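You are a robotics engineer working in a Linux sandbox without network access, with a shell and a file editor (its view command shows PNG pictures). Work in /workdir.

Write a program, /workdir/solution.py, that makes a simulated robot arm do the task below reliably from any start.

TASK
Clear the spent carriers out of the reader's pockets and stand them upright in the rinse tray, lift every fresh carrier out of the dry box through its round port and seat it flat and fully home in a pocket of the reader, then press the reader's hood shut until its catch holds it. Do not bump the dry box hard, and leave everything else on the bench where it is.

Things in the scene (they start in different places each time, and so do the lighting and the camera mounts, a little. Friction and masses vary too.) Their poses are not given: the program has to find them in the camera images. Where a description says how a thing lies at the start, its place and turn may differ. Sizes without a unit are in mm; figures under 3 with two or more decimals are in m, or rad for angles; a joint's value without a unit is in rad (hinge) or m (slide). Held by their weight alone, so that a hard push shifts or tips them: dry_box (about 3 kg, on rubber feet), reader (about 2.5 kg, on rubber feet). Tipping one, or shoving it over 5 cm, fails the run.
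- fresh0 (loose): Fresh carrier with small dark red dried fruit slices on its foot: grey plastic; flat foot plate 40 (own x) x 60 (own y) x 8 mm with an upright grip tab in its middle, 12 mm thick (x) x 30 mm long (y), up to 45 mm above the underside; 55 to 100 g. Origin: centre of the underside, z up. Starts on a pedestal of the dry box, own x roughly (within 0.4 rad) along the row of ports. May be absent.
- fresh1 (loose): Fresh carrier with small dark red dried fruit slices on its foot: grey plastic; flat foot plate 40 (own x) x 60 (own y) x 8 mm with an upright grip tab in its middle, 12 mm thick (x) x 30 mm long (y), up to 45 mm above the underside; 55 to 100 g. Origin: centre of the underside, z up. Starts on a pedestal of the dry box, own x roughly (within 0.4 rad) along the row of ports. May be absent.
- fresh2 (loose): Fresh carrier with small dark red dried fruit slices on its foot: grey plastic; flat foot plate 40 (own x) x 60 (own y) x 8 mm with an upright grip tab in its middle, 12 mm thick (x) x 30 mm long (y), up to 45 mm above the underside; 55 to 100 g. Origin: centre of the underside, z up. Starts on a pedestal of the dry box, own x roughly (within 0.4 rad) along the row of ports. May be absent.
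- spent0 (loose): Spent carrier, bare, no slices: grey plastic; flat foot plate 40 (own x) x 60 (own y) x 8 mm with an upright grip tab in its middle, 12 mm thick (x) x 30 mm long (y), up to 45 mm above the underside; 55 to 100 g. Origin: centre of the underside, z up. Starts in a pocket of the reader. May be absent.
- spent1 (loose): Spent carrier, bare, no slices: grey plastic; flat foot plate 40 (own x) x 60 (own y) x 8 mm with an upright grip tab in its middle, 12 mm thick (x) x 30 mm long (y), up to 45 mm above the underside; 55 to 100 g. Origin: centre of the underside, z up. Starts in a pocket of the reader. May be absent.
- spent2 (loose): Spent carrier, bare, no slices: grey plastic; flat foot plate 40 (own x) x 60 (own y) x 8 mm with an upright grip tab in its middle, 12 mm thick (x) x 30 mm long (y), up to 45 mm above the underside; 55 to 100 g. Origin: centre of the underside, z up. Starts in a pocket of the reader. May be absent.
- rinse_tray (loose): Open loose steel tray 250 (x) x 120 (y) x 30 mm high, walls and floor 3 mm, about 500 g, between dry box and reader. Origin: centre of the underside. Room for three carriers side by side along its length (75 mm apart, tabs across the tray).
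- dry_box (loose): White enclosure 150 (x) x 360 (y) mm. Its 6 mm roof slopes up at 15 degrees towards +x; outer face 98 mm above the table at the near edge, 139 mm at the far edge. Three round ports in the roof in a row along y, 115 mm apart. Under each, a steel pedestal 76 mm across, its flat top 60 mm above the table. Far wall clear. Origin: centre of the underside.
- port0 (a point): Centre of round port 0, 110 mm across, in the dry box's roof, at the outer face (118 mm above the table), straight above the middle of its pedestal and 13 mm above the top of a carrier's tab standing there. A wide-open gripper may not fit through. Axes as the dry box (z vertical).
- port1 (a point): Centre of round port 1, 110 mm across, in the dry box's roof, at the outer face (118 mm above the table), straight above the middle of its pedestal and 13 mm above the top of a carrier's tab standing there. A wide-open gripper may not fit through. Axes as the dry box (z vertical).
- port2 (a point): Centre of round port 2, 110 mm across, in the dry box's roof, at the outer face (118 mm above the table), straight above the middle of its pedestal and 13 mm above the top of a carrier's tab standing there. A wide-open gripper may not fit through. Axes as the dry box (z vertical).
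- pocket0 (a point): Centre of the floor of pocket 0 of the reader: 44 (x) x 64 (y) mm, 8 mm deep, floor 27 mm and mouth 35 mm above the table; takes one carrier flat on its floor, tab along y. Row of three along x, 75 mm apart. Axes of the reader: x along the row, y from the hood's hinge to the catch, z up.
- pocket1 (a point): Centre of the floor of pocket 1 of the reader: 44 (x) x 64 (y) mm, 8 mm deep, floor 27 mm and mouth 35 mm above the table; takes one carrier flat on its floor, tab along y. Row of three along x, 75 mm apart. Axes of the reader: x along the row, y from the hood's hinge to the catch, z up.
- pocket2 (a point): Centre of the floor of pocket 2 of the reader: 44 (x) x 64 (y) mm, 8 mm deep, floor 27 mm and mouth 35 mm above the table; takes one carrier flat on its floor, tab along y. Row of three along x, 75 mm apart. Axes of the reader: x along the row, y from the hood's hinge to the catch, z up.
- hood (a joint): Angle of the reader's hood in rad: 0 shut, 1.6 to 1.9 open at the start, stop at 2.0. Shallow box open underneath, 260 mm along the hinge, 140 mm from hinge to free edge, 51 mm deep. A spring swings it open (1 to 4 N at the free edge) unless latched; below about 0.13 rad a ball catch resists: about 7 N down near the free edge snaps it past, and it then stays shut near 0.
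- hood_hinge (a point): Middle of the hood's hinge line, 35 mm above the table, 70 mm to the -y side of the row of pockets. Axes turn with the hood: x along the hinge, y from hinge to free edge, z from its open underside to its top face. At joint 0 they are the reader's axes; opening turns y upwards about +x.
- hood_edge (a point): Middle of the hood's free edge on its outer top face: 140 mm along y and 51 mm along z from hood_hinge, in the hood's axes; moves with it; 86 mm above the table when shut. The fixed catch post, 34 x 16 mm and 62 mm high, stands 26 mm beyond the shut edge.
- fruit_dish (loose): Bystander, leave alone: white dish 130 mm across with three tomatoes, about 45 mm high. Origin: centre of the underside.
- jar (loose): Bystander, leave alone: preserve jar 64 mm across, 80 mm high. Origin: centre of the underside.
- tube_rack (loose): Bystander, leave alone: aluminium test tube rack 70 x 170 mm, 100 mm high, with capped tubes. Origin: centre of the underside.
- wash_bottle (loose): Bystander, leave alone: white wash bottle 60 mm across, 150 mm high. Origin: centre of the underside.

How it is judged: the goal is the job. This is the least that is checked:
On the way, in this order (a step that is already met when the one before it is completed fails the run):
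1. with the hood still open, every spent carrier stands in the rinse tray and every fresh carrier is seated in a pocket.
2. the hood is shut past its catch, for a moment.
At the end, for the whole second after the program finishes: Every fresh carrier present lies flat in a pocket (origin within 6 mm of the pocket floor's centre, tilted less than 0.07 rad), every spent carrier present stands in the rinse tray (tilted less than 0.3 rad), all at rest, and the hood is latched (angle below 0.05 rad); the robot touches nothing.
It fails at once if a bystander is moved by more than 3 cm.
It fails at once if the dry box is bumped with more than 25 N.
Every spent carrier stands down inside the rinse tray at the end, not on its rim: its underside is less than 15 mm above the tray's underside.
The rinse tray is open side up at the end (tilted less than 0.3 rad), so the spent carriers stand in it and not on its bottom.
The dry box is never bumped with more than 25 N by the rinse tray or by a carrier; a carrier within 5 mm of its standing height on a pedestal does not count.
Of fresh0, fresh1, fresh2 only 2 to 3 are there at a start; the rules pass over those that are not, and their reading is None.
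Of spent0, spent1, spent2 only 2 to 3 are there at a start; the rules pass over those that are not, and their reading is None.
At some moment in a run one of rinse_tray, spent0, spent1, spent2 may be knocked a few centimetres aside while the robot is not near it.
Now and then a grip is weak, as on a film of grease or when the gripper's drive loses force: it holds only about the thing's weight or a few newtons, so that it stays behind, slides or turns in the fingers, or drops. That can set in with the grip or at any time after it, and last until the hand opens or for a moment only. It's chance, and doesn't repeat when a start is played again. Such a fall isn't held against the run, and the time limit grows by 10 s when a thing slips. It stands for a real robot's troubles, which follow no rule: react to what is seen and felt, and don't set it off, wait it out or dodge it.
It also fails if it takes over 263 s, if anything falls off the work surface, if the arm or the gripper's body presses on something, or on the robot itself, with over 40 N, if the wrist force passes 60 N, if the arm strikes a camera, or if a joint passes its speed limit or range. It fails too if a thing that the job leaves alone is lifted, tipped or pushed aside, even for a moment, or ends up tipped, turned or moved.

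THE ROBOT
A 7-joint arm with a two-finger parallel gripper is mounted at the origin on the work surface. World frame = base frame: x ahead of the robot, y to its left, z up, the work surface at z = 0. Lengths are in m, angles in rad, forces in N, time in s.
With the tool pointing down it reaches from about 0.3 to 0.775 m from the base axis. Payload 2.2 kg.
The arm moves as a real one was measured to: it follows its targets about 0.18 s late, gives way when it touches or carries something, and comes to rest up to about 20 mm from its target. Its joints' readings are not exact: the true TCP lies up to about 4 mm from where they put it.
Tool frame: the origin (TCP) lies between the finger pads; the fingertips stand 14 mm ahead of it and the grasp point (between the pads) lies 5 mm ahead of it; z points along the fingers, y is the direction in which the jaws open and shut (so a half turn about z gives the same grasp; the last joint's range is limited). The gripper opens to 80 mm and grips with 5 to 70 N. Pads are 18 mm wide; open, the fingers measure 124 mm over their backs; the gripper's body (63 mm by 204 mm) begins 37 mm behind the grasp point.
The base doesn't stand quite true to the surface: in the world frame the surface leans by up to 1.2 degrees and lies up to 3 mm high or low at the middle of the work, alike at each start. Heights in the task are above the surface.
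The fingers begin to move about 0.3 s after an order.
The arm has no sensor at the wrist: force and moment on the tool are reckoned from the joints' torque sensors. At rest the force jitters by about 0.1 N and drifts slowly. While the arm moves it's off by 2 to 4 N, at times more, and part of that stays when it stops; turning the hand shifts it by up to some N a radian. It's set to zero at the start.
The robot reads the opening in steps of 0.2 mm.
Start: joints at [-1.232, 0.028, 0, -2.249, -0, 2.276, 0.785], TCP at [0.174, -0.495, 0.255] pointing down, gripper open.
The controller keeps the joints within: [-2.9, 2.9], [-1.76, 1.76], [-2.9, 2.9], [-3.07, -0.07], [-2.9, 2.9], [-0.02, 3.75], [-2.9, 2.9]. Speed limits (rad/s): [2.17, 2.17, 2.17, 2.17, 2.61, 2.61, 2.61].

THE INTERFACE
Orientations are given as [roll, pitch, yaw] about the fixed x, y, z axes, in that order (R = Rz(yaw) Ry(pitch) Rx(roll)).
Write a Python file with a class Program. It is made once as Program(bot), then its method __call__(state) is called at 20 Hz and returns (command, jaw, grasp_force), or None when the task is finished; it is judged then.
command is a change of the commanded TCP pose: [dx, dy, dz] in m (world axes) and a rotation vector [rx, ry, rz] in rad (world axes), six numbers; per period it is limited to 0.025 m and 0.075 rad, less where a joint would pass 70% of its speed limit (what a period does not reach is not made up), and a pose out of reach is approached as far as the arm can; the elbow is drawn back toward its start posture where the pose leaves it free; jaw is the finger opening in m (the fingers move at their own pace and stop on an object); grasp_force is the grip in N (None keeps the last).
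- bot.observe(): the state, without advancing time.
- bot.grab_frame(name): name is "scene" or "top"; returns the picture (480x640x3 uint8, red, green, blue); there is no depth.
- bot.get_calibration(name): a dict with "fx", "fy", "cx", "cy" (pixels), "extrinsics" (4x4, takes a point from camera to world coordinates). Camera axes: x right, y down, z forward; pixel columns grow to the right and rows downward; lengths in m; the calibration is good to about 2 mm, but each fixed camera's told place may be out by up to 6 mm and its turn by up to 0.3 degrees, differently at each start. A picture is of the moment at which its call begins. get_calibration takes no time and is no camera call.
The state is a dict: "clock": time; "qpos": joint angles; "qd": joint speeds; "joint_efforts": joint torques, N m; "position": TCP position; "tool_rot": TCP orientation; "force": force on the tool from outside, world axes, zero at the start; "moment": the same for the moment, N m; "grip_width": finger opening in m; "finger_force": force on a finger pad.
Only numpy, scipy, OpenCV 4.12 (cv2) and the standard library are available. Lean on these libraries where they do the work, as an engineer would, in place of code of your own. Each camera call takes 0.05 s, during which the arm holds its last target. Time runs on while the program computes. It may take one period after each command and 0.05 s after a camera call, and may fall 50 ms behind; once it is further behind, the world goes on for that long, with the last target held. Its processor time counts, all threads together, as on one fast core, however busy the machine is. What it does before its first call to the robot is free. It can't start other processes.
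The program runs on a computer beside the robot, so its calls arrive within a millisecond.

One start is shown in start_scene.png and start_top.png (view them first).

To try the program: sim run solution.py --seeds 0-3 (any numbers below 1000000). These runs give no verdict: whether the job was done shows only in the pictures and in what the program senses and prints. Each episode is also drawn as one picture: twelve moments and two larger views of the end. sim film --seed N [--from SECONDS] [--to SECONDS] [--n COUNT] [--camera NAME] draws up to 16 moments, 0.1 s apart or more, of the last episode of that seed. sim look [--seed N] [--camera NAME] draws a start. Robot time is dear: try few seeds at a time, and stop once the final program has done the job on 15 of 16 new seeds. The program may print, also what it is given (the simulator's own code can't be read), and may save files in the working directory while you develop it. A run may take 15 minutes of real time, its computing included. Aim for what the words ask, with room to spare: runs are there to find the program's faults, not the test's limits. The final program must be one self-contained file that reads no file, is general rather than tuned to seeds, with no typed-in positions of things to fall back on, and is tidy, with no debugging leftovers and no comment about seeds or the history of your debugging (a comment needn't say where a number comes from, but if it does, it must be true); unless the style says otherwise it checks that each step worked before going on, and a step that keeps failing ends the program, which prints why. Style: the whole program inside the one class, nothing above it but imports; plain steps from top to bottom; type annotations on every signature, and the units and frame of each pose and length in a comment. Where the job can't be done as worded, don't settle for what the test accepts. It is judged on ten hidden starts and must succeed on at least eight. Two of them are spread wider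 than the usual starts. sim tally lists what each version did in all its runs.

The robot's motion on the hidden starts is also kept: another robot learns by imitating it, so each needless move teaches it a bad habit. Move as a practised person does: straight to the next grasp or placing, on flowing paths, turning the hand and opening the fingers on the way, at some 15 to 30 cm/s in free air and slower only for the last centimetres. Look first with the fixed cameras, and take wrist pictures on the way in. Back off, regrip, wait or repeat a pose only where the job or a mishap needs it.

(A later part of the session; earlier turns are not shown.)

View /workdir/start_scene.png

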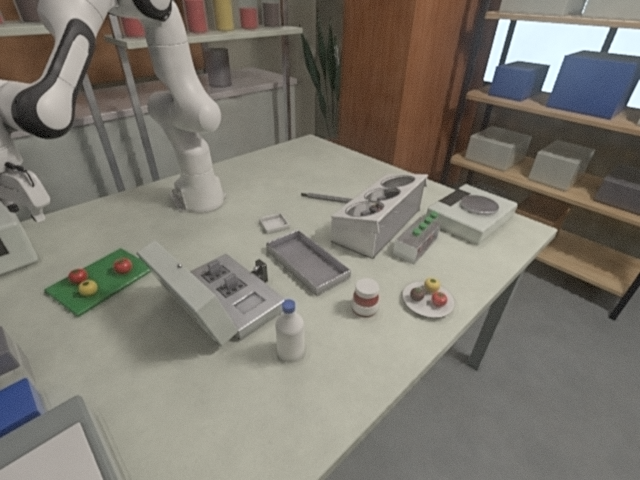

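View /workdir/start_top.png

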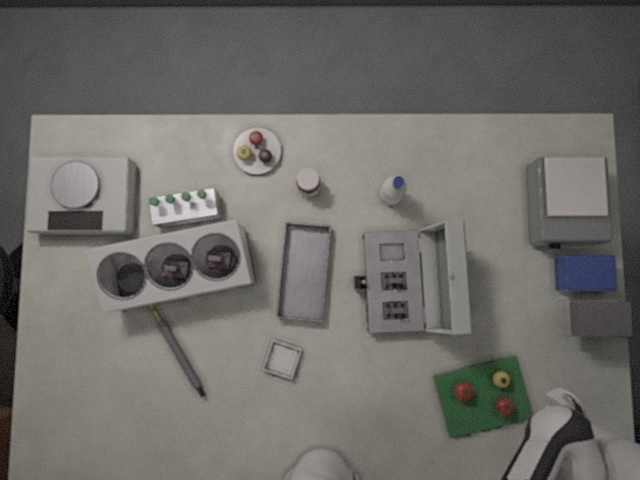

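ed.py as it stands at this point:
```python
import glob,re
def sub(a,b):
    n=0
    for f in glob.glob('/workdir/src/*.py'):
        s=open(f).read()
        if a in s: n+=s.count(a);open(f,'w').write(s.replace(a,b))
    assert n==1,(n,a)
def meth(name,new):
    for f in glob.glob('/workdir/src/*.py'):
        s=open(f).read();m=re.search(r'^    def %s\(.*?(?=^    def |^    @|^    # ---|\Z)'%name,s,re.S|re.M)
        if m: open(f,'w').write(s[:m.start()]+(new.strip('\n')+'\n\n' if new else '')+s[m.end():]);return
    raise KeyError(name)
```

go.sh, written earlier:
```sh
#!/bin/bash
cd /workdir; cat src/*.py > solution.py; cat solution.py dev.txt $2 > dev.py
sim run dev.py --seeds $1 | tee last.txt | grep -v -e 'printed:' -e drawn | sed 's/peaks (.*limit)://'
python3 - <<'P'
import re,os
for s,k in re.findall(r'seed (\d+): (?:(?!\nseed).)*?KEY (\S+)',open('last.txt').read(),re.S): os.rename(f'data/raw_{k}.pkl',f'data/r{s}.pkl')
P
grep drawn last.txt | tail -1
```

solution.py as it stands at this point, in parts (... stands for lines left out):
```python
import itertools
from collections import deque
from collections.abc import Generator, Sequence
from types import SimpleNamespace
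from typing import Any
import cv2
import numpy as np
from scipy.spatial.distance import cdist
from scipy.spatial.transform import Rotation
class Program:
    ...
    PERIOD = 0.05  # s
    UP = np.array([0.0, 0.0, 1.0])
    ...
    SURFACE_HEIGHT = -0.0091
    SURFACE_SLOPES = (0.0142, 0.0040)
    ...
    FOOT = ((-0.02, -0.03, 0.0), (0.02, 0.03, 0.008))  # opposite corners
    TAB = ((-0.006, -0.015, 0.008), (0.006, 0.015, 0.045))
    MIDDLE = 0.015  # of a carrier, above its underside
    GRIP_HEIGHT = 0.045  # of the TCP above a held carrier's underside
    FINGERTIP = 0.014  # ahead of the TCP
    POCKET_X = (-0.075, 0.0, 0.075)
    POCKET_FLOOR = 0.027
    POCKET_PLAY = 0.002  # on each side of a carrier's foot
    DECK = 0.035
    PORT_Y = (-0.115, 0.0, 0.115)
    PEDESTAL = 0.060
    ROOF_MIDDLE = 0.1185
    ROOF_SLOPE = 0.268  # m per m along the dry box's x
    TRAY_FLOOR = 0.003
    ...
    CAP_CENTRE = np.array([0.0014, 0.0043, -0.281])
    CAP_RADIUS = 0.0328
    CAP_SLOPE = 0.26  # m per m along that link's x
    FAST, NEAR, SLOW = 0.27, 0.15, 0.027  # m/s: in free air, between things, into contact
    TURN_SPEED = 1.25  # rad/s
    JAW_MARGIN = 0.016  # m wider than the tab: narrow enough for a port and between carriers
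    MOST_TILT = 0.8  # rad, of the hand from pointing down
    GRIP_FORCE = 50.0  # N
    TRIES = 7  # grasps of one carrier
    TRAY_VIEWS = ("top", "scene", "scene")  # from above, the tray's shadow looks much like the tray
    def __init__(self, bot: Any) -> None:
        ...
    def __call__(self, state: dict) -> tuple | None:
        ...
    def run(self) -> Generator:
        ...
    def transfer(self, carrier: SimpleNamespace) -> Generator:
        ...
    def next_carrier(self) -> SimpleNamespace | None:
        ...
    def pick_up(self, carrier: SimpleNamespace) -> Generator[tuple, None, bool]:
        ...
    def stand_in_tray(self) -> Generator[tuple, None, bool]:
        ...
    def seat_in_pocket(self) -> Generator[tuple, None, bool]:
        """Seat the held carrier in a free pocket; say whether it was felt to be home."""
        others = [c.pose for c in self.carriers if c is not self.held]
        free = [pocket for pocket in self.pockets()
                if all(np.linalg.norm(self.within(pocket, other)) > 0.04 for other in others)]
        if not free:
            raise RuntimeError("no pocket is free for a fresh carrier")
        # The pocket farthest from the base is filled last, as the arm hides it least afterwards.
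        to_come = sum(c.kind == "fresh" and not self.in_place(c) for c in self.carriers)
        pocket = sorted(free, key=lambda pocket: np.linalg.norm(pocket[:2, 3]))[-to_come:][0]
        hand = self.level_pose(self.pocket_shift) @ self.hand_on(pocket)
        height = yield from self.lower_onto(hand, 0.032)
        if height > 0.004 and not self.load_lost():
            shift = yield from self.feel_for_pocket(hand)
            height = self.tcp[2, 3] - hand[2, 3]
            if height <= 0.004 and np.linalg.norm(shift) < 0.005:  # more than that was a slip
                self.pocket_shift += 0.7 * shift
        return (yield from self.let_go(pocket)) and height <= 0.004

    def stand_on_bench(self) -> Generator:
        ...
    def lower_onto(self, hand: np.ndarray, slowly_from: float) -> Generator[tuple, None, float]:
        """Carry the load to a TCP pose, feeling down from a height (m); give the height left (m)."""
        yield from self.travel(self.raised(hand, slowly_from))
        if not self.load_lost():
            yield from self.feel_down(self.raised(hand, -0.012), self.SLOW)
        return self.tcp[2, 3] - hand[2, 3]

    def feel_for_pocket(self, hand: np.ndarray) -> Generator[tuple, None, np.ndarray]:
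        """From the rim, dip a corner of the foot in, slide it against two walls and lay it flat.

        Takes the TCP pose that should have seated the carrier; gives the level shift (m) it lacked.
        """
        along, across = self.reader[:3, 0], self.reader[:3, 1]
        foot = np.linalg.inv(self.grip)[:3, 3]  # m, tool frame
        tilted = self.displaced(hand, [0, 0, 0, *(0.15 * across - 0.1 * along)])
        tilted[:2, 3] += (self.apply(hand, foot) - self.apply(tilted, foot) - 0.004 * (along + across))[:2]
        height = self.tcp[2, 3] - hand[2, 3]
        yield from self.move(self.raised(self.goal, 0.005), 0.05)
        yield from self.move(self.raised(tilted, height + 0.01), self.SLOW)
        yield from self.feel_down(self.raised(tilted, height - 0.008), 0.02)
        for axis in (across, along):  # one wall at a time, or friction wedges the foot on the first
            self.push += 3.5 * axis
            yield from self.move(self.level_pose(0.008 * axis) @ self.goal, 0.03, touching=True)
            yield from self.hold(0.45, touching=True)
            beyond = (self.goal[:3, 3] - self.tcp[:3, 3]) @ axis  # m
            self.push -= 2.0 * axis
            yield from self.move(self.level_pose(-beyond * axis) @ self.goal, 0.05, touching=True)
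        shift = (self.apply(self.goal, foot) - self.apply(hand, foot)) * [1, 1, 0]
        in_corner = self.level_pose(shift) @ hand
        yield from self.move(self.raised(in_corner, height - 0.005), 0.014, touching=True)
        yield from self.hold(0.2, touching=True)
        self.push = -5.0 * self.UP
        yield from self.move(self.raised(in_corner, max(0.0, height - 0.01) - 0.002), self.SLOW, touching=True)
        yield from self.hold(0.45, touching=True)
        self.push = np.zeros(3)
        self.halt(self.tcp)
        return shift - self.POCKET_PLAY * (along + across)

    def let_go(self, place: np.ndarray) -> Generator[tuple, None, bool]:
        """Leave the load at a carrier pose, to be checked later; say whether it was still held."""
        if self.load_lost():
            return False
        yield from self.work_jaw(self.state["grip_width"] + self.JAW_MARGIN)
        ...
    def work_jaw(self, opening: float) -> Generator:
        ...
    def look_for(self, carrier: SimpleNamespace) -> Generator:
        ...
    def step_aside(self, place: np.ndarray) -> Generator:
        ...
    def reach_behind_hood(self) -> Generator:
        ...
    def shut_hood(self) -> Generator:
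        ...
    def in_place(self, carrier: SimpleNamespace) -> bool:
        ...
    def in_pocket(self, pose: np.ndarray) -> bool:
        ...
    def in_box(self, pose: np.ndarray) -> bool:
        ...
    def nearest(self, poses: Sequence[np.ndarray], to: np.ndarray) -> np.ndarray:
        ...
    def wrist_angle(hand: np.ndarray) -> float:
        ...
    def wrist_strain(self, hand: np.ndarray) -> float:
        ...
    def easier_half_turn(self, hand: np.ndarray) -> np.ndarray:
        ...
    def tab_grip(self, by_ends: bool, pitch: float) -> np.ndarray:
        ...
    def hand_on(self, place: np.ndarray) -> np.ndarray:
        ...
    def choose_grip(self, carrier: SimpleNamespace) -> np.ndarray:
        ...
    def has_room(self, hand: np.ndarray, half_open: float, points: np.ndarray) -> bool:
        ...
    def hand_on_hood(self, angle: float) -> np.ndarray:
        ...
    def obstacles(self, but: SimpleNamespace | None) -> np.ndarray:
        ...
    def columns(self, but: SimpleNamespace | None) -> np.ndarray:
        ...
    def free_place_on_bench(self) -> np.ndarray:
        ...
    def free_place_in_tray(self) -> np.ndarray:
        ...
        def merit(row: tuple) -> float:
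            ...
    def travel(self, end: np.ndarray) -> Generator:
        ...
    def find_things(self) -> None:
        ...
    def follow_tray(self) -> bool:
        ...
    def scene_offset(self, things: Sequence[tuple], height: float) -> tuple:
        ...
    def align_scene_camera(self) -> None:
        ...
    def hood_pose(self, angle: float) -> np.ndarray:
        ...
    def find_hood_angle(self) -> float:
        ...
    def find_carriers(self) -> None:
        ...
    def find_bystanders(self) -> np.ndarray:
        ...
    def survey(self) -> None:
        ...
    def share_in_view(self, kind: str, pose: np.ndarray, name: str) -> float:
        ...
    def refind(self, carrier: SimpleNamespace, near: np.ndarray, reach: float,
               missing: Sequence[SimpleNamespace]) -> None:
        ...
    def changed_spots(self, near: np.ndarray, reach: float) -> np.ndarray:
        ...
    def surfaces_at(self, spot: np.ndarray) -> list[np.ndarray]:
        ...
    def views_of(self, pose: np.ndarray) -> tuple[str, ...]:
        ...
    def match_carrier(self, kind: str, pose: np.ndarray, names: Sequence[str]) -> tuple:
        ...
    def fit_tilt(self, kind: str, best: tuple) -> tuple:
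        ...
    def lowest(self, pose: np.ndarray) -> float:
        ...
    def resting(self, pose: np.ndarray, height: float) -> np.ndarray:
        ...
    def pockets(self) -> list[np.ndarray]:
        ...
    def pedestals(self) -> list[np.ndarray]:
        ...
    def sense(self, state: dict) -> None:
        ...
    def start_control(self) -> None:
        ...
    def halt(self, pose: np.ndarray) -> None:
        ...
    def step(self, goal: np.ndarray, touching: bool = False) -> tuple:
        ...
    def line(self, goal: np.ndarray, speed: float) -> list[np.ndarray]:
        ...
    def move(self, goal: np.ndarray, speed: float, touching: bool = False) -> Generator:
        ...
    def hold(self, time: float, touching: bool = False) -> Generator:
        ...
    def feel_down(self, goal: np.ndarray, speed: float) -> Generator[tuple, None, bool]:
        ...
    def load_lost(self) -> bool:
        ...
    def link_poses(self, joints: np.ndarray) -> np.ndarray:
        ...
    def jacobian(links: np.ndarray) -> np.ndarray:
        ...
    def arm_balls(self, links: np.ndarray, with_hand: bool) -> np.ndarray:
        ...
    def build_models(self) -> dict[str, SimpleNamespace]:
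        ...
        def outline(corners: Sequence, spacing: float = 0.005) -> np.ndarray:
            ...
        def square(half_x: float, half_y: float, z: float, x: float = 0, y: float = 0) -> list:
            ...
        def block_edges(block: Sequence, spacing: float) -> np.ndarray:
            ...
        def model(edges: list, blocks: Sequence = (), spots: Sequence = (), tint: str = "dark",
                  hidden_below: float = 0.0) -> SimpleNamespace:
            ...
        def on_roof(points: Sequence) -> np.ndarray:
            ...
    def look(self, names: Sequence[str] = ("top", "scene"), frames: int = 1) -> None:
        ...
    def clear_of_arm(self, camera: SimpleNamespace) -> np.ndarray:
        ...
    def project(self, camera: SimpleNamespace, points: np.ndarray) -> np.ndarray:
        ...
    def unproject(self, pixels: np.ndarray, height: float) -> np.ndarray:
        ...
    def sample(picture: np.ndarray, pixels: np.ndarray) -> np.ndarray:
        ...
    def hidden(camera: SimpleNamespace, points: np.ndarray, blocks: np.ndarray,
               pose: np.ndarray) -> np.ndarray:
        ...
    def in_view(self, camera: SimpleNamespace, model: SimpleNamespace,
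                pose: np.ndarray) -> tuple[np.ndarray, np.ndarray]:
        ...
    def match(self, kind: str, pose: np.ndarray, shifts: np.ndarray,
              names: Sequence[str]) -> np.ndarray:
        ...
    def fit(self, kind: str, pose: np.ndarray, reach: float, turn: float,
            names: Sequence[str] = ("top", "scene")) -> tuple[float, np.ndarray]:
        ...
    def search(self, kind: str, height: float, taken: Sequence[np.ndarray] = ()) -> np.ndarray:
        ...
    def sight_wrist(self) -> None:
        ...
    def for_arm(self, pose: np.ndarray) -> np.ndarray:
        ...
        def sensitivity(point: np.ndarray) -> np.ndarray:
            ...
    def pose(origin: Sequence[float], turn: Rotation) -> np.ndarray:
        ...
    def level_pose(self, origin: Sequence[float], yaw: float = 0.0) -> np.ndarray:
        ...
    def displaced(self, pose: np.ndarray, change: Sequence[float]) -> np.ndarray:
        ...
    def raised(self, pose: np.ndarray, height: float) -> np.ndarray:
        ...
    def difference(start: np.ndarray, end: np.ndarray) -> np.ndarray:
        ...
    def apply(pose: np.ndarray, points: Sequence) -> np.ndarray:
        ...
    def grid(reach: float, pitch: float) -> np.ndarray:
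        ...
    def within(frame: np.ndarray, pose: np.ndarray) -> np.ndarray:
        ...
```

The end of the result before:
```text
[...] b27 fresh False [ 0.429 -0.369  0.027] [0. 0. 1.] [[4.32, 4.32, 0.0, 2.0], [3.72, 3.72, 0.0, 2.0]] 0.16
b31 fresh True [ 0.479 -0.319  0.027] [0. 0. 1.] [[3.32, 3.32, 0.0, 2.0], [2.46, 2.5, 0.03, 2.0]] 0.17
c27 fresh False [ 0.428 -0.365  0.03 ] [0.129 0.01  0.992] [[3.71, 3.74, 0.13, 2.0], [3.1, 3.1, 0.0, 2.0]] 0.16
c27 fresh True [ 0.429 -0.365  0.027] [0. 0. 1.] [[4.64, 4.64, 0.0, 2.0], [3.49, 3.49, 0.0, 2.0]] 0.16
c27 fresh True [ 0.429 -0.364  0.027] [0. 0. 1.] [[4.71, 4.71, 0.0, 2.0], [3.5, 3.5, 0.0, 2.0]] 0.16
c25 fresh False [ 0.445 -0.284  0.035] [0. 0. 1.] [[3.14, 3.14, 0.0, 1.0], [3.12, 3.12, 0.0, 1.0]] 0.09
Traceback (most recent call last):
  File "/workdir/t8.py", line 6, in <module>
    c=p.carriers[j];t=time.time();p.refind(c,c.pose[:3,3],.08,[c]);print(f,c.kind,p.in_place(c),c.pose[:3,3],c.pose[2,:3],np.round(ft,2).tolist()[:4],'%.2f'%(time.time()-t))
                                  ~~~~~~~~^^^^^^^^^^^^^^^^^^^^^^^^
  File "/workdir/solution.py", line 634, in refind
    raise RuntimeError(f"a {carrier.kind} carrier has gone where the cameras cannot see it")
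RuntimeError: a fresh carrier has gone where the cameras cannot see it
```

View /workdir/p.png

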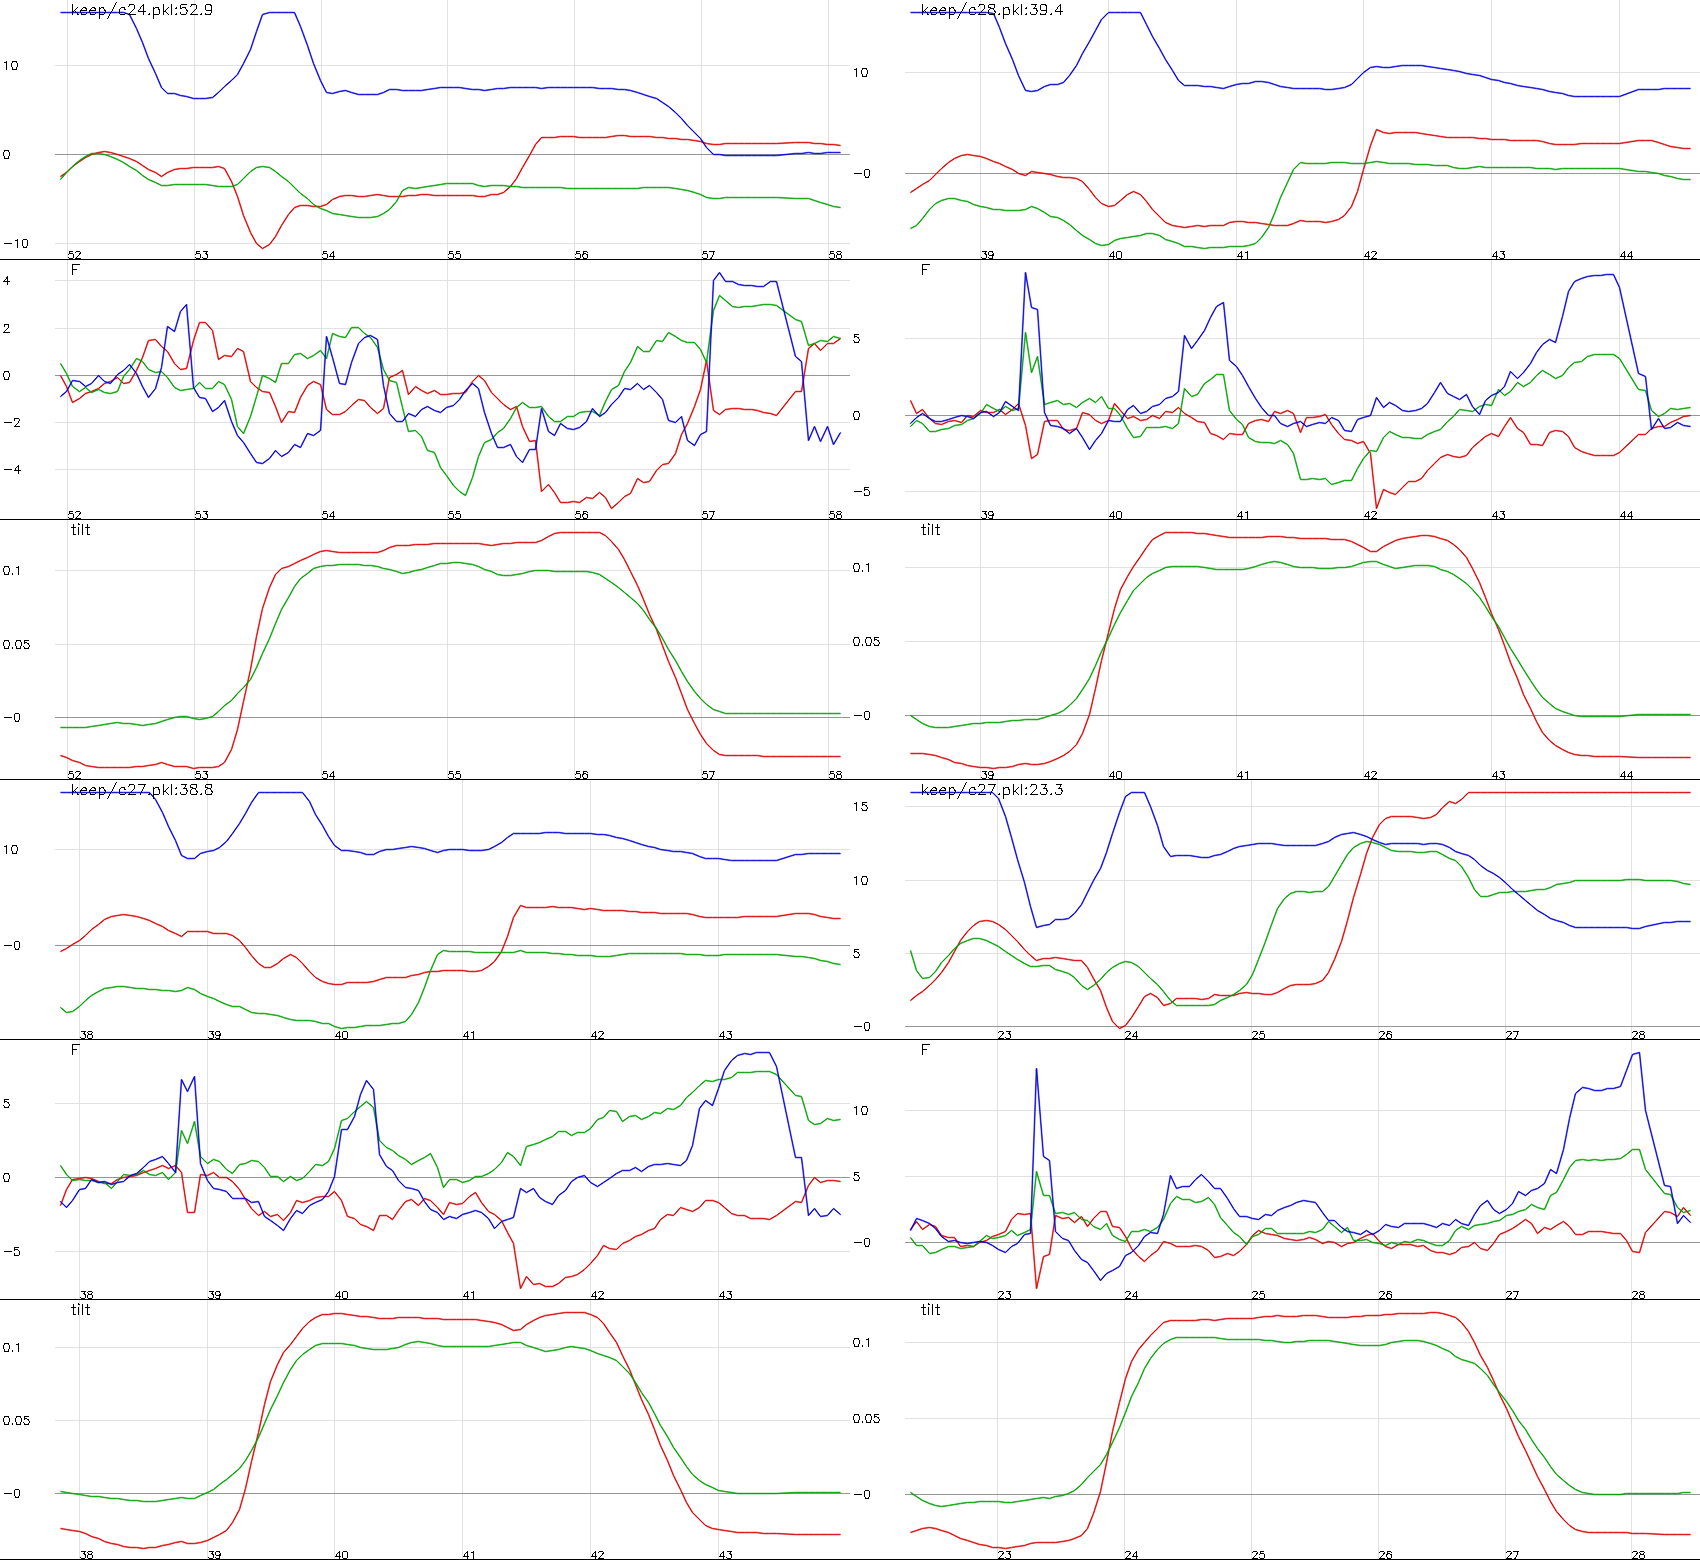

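```bash
cd /workdir; python3 - <<'E'
from ed import *
meth('feel_for_pocket','''
    def feel_for_pocket(self, hand: np.ndarray) -> Generator[tuple, None, np.ndarray]:
        """From the rim, dip a corner of the foot in, touch two walls, and lay it flat in the middle.

        Takes the TCP pose that should have seated the carrier; gives the level shift (m) it lacked.
        """
        along, across = self.reader[:3, 0], self.reader[:3, 1]
        foot = np.linalg.inv(self.grip)[:3, 3]  # m, tool frame
        tilted = self.displaced(hand, [0, 0, 0, *(0.15 * across - 0.1 * along)])
        tilted[:2, 3] += (self.apply(hand, foot) - self.apply(tilted, foot))[:2]
        drawn_back = self.level_pose(-0.0055 * (along + across)) @ tilted
        height = self.tcp[2, 3] - hand[2, 3]
        yield from self.move(self.raised(self.goal, 0.005), 0.05)
        yield from self.move(self.raised(drawn_back, height + 0.01), self.SLOW)
        yield from self.feel_down(self.raised(drawn_back, height - 0.008), 0.02)
        shift = np.zeros(3)
        for axis in (across, along):  # one wall at a time, or friction wedges the foot on the first
            self.push = 3.5 * axis - 1.0 * self.UP
            yield from self.move(self.level_pose(0.009 * axis) @ self.goal, 0.03, touching=True)
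            yield from self.hold(0.5, touching=True)
            wall = (self.apply(self.tcp, foot) - self.apply(hand, foot)) @ axis  # m
            shift += (wall - self.POCKET_PLAY) * axis
            self.push = np.zeros(3)
            back = (tilted[:3, 3] + shift - self.goal[:3, 3]) @ axis  # m
            yield from self.move(self.level_pose(back * axis) @ self.goal, 0.05, touching=True)
        yield from self.hold(0.3, touching=True)
        yield from self.move(self.level_pose(shift + (height + 0.002) * self.UP) @ hand, 0.012)
        yield from self.hold(0.3)
        yield from self.feel_down(self.level_pose(shift - 0.012 * self.UP) @ hand, 0.02)
        return shift
''')
s=open('dev.txt').read()
s=s.replace("if c.kind=='fresh' or not s.in_place(c) or","if not s.in_place(c) or").replace("c.pose[2,2]<.9999","c.pose[2,2]<.99")
open('dev.txt','w').write(s)
E
sed -i 's/=.0045/=.004/' miss.txt; ./go.sh 25-30 miss.txt | cut -c1-200
```

```text
seed 25: ran (53.06 s, 1.56 s of it while the program computed)
   {'wrist_N': 28.08, 'joint_speed': 0.65}
    19.9 inject [0.2 4.  0. ]
    23.6 down fresh [0.1 0.3 6.5] 11.8 [-0.  -0.1 46.1]
    29.2 CORNER [ 0.8 -3.3  0. ] 11.8
    29.2 release [ 0.7  2.  -0.6]
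    34.8 inject [-1.3 -3.8  0. ]
    39.2 down fresh [-0.3  1.2  6.6] 11.8 [-0.1 -0.6 47.5]
    44.4 CORNER [1.8 1.9 0. ] 11.6
    44.4 release [ 0.4 -0.3 -1.2]
    KEY 0.431566 [('spent', 1, [42.6, 1.5, 3.0]), ('spent', 1, [-32.3, -1.9, 5.5]), ('fresh', 1, [-0.4, -0.2, 0.0]), ('fresh', 1, [-0.4, -1.7, 0.0])]
seed 26: ran (72.22 s, 2.27 s of it while the program computed)
   {'wrist_N': 26.26, 'joint_speed': 0.61}
    20.5 inject [2.1 3.4 0. ]
    24.6 down fresh [0.1 0.5 6.3] 11.8 [-0.  -2.2 46.5]
    30.4 CORNER [-1.5 -5.   0. ] 11.8
    30.4 release [-0.2 -0.3 -0.6]
    36.2 inject [-1.7  3.6  0. ]
    40.9 down fresh [ 0.  -0.   6.1] 11.8 [-0.1 -0.5 47. ]
    46.5 CORNER [ 1.5 -4.4  0. ] 11.8
    46.5 release [-0.7  0.4 -0.8]
    52.7 inject [1.8 3.5 0. ]
    57.8 down fresh [-0.2 -0.3  6.6] 11.6 [-0.1 -0.2 47.5]
    63.4 CORNER [-2.6 -4.2  0. ] 11.6
    63.4 release [-1.8  0.8 -1.1]
    63.5 TRAY MOVED [-42.3 -29.3  24. ]
    KEY 0.460519 [('spent', 1, [43.5, 2.8, 4.8]), ('spent', 1, [-30.4, 3.0, 3.0]), ('fresh', 1, [-0.3, -0.4, 0.0]), ('fresh', 1, [0.3, 0.0, 0.0]), ('fresh', 1, [-1.3, 0.3, 0.0])]
seed 27: ran (64.38 s, 1.77 s of it while the program computed)
   {'wrist_N': 25.11, 'joint_speed': 0.45}
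    5.9 WEAK 6.7 0.012031 [ 0.423 -0.366  0.073]
    6.3 MISHAP spent [ 0.425 -0.369  0.091] 0.003632
    6.3 firm 0.0 0.003632 [ 0.425 -0.369  0.091]
    23.0 inject [-4. -0.  0.]
    26.7 down fresh [ 0.8 -0.4  6.6] 11.8 [ 0.   0.7 44.6]
    32.0 CORNER [ 2.6 -2.7  0. ] 11.8
    32.0 release [-1.8 -1.3 -0.6]
    37.5 inject [2.7 2.9 0. ]
    41.9 down fresh [0.4 0.2 7.2] 11.8 [-0.  -1.  46.6]
    46.8 CORNER [5.9 1.1 0. ] 11.8
    46.8 release [6.7 4.9 7.7]
    47.4 MISHAP fresh [ 0.583 -0.372  0.082] 0.027467
    47.4 aside
    49.9 REFIND 13 fresh inf->4.19 [ 588.6 -368.6   35. ] up [0. 0. 1.] [9.5 6.3 8. ] [[4.4, 0.0, 35.0], [4.06, 0.0, 27.0]]
    49.9 GRIP fresh [ 588.6 -368.6   35. ] [0. 0. 1.] jaw [ 1. -0.  0.] pitch 0.00
    53.7 inject [0. 0. 0.]
    55.7 down fresh [-0.1  1.1 -0.4] 11.6 [-0.   0.1 46.6]
    KEY 0.434956 [('spent', 2, [-33.7, 2.1, 3.0]), ('spent', 1, [36.1, -1.6, 3.0]), ('fresh', 1, [-0.2, 1.0, 0.0]), ('fresh', 2, [1.0, 0.4, 0.0])]
seed 28: ran (53.74 s, 1.74 s of it while the program computed)
   {'wrist_N': 28.39, 'joint_speed': 0.58}
    20.6 inject [-3.6 -1.8  0. ]
    24.5 down fresh [0.6 1.2 6.6] 11.8 [-0.   0.4 45.3]
    30.0 CORNER [3.9 1.9 0. ] 11.8
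    30.0 release [ 0.2  1.2 -0.7]
    30.2 REFIND 7 spent 3.68->3.88 [577.9 -63.6   3. ] up [0. 0. 1.] [-29.9 -32.9   0. ] [[2.86, 0.0, 3.0], [1.46, 0.0, 3.0]]
    35.5 inject [2.4 3.2 0. ]
    39.6 down fresh [0.  0.7 7. ] 11.8 [-0.  -0.4 46.3]
    45.2 CORNER [-2.5 -3.4  0. ] 11.8
    45.2 release [-0.7  1.3 -0.8]
    KEY 0.455714 [('spent', 1, [36.3, 1.0, 3.0]), ('spent', 1, [-78.7, 17.4, 3.0]), ('fresh', 1, [-0.9, -0.7, 0.0]), ('fresh', 1, [-0.8, -0.3, 0.0])]
seed 29: ran (63.69 s, 2.29 s of it while the program computed)
   {'wrist_N': 27.08, 'joint_speed': 0.7}
    27.6 REFIND 8 spent inf->4.42 [594.   78.3   9.4] up [-0.026  0.199  0.98 ] [ -2.1 -32.    6.4] [[2.78, 0.2, 9.0], [1.83, 1.95, 28.0], [1.81, 0.13, 7.0], [1.63, 0.57, 19.0], [1.35, 1.99, 35.0], [1
    28.9 inject [2.9 2.8 0. ]
    33.2 down fresh [0.1 1.1 6.7] 11.8 [-0.1  0.  46.7]
    38.8 CORNER [-2.5 -3.8  0. ] 11.8
    38.8 release [-1.  -0.2 -1. ]
    44.8 inject [ 3.  -2.7  0. ]
    49.6 down fresh [-0.6  0.   6.9] 11.8 [-0.1 -0.8 46.8]
    55.2 CORNER [-3.6  1.8  0. ] 11.8
    55.2 release [-0.9 -0.  -1.2]
    KEY 0.460302 [('spent', 1, [-73.0, -2.6, 3.0]), ('spent', 1, [38.1, 2.4, 9.4]), ('spent', 1, [-0.3, -2.0, 3.0]), ('fresh', 1, [-0.6, -0.8, 0.0]), ('fresh', 1, [-0.3, -1.8, 0.0])]
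seed 30: ran (60.46 s, 1.51 s of it while the program computed)
   {'wrist_N': 26.47, 'joint_speed': 0.58}
    21.0 inject [-4.   0.4  0. ]
    25.6 down fresh [0.2 0.3 6.2] 11.8 [-0.1 -2.8 46.9]
    30.9 CORNER [ 2.6 -2.5  0. ] 11.8
    30.9 release [-2.2 -1.3  5.7]
    31.5 MISHAP fresh [ 0.512 -0.35   0.08 ] 0.027467
    31.5 aside
    38.1 inject [-4.  -0.3  0. ]
    43.3 down fresh [-0.1 -0.9  5.8] 11.8 [-0.1 -0.9 47.1]
    48.7 CORNER [ 2.2 -3.6  0. ] 11.8
    48.7 release [-2.7 -3.3  5.4]
    49.3 MISHAP fresh [ 0.582 -0.376  0.079] 0.027467
    49.3 aside
    KEY 0.437904 [('spent', 1, [-29.0, 2.0, 3.0]), ('spent', 1, [42.7, 3.3, 5.7]), ('fresh', 1, [0.1, 0.5, 0.0]), ('fresh', 1, [-0.0, 0.0, 0.0])]
6 run
seed 30 drawn, picture: /workdir/pics/film_114_30.png
```

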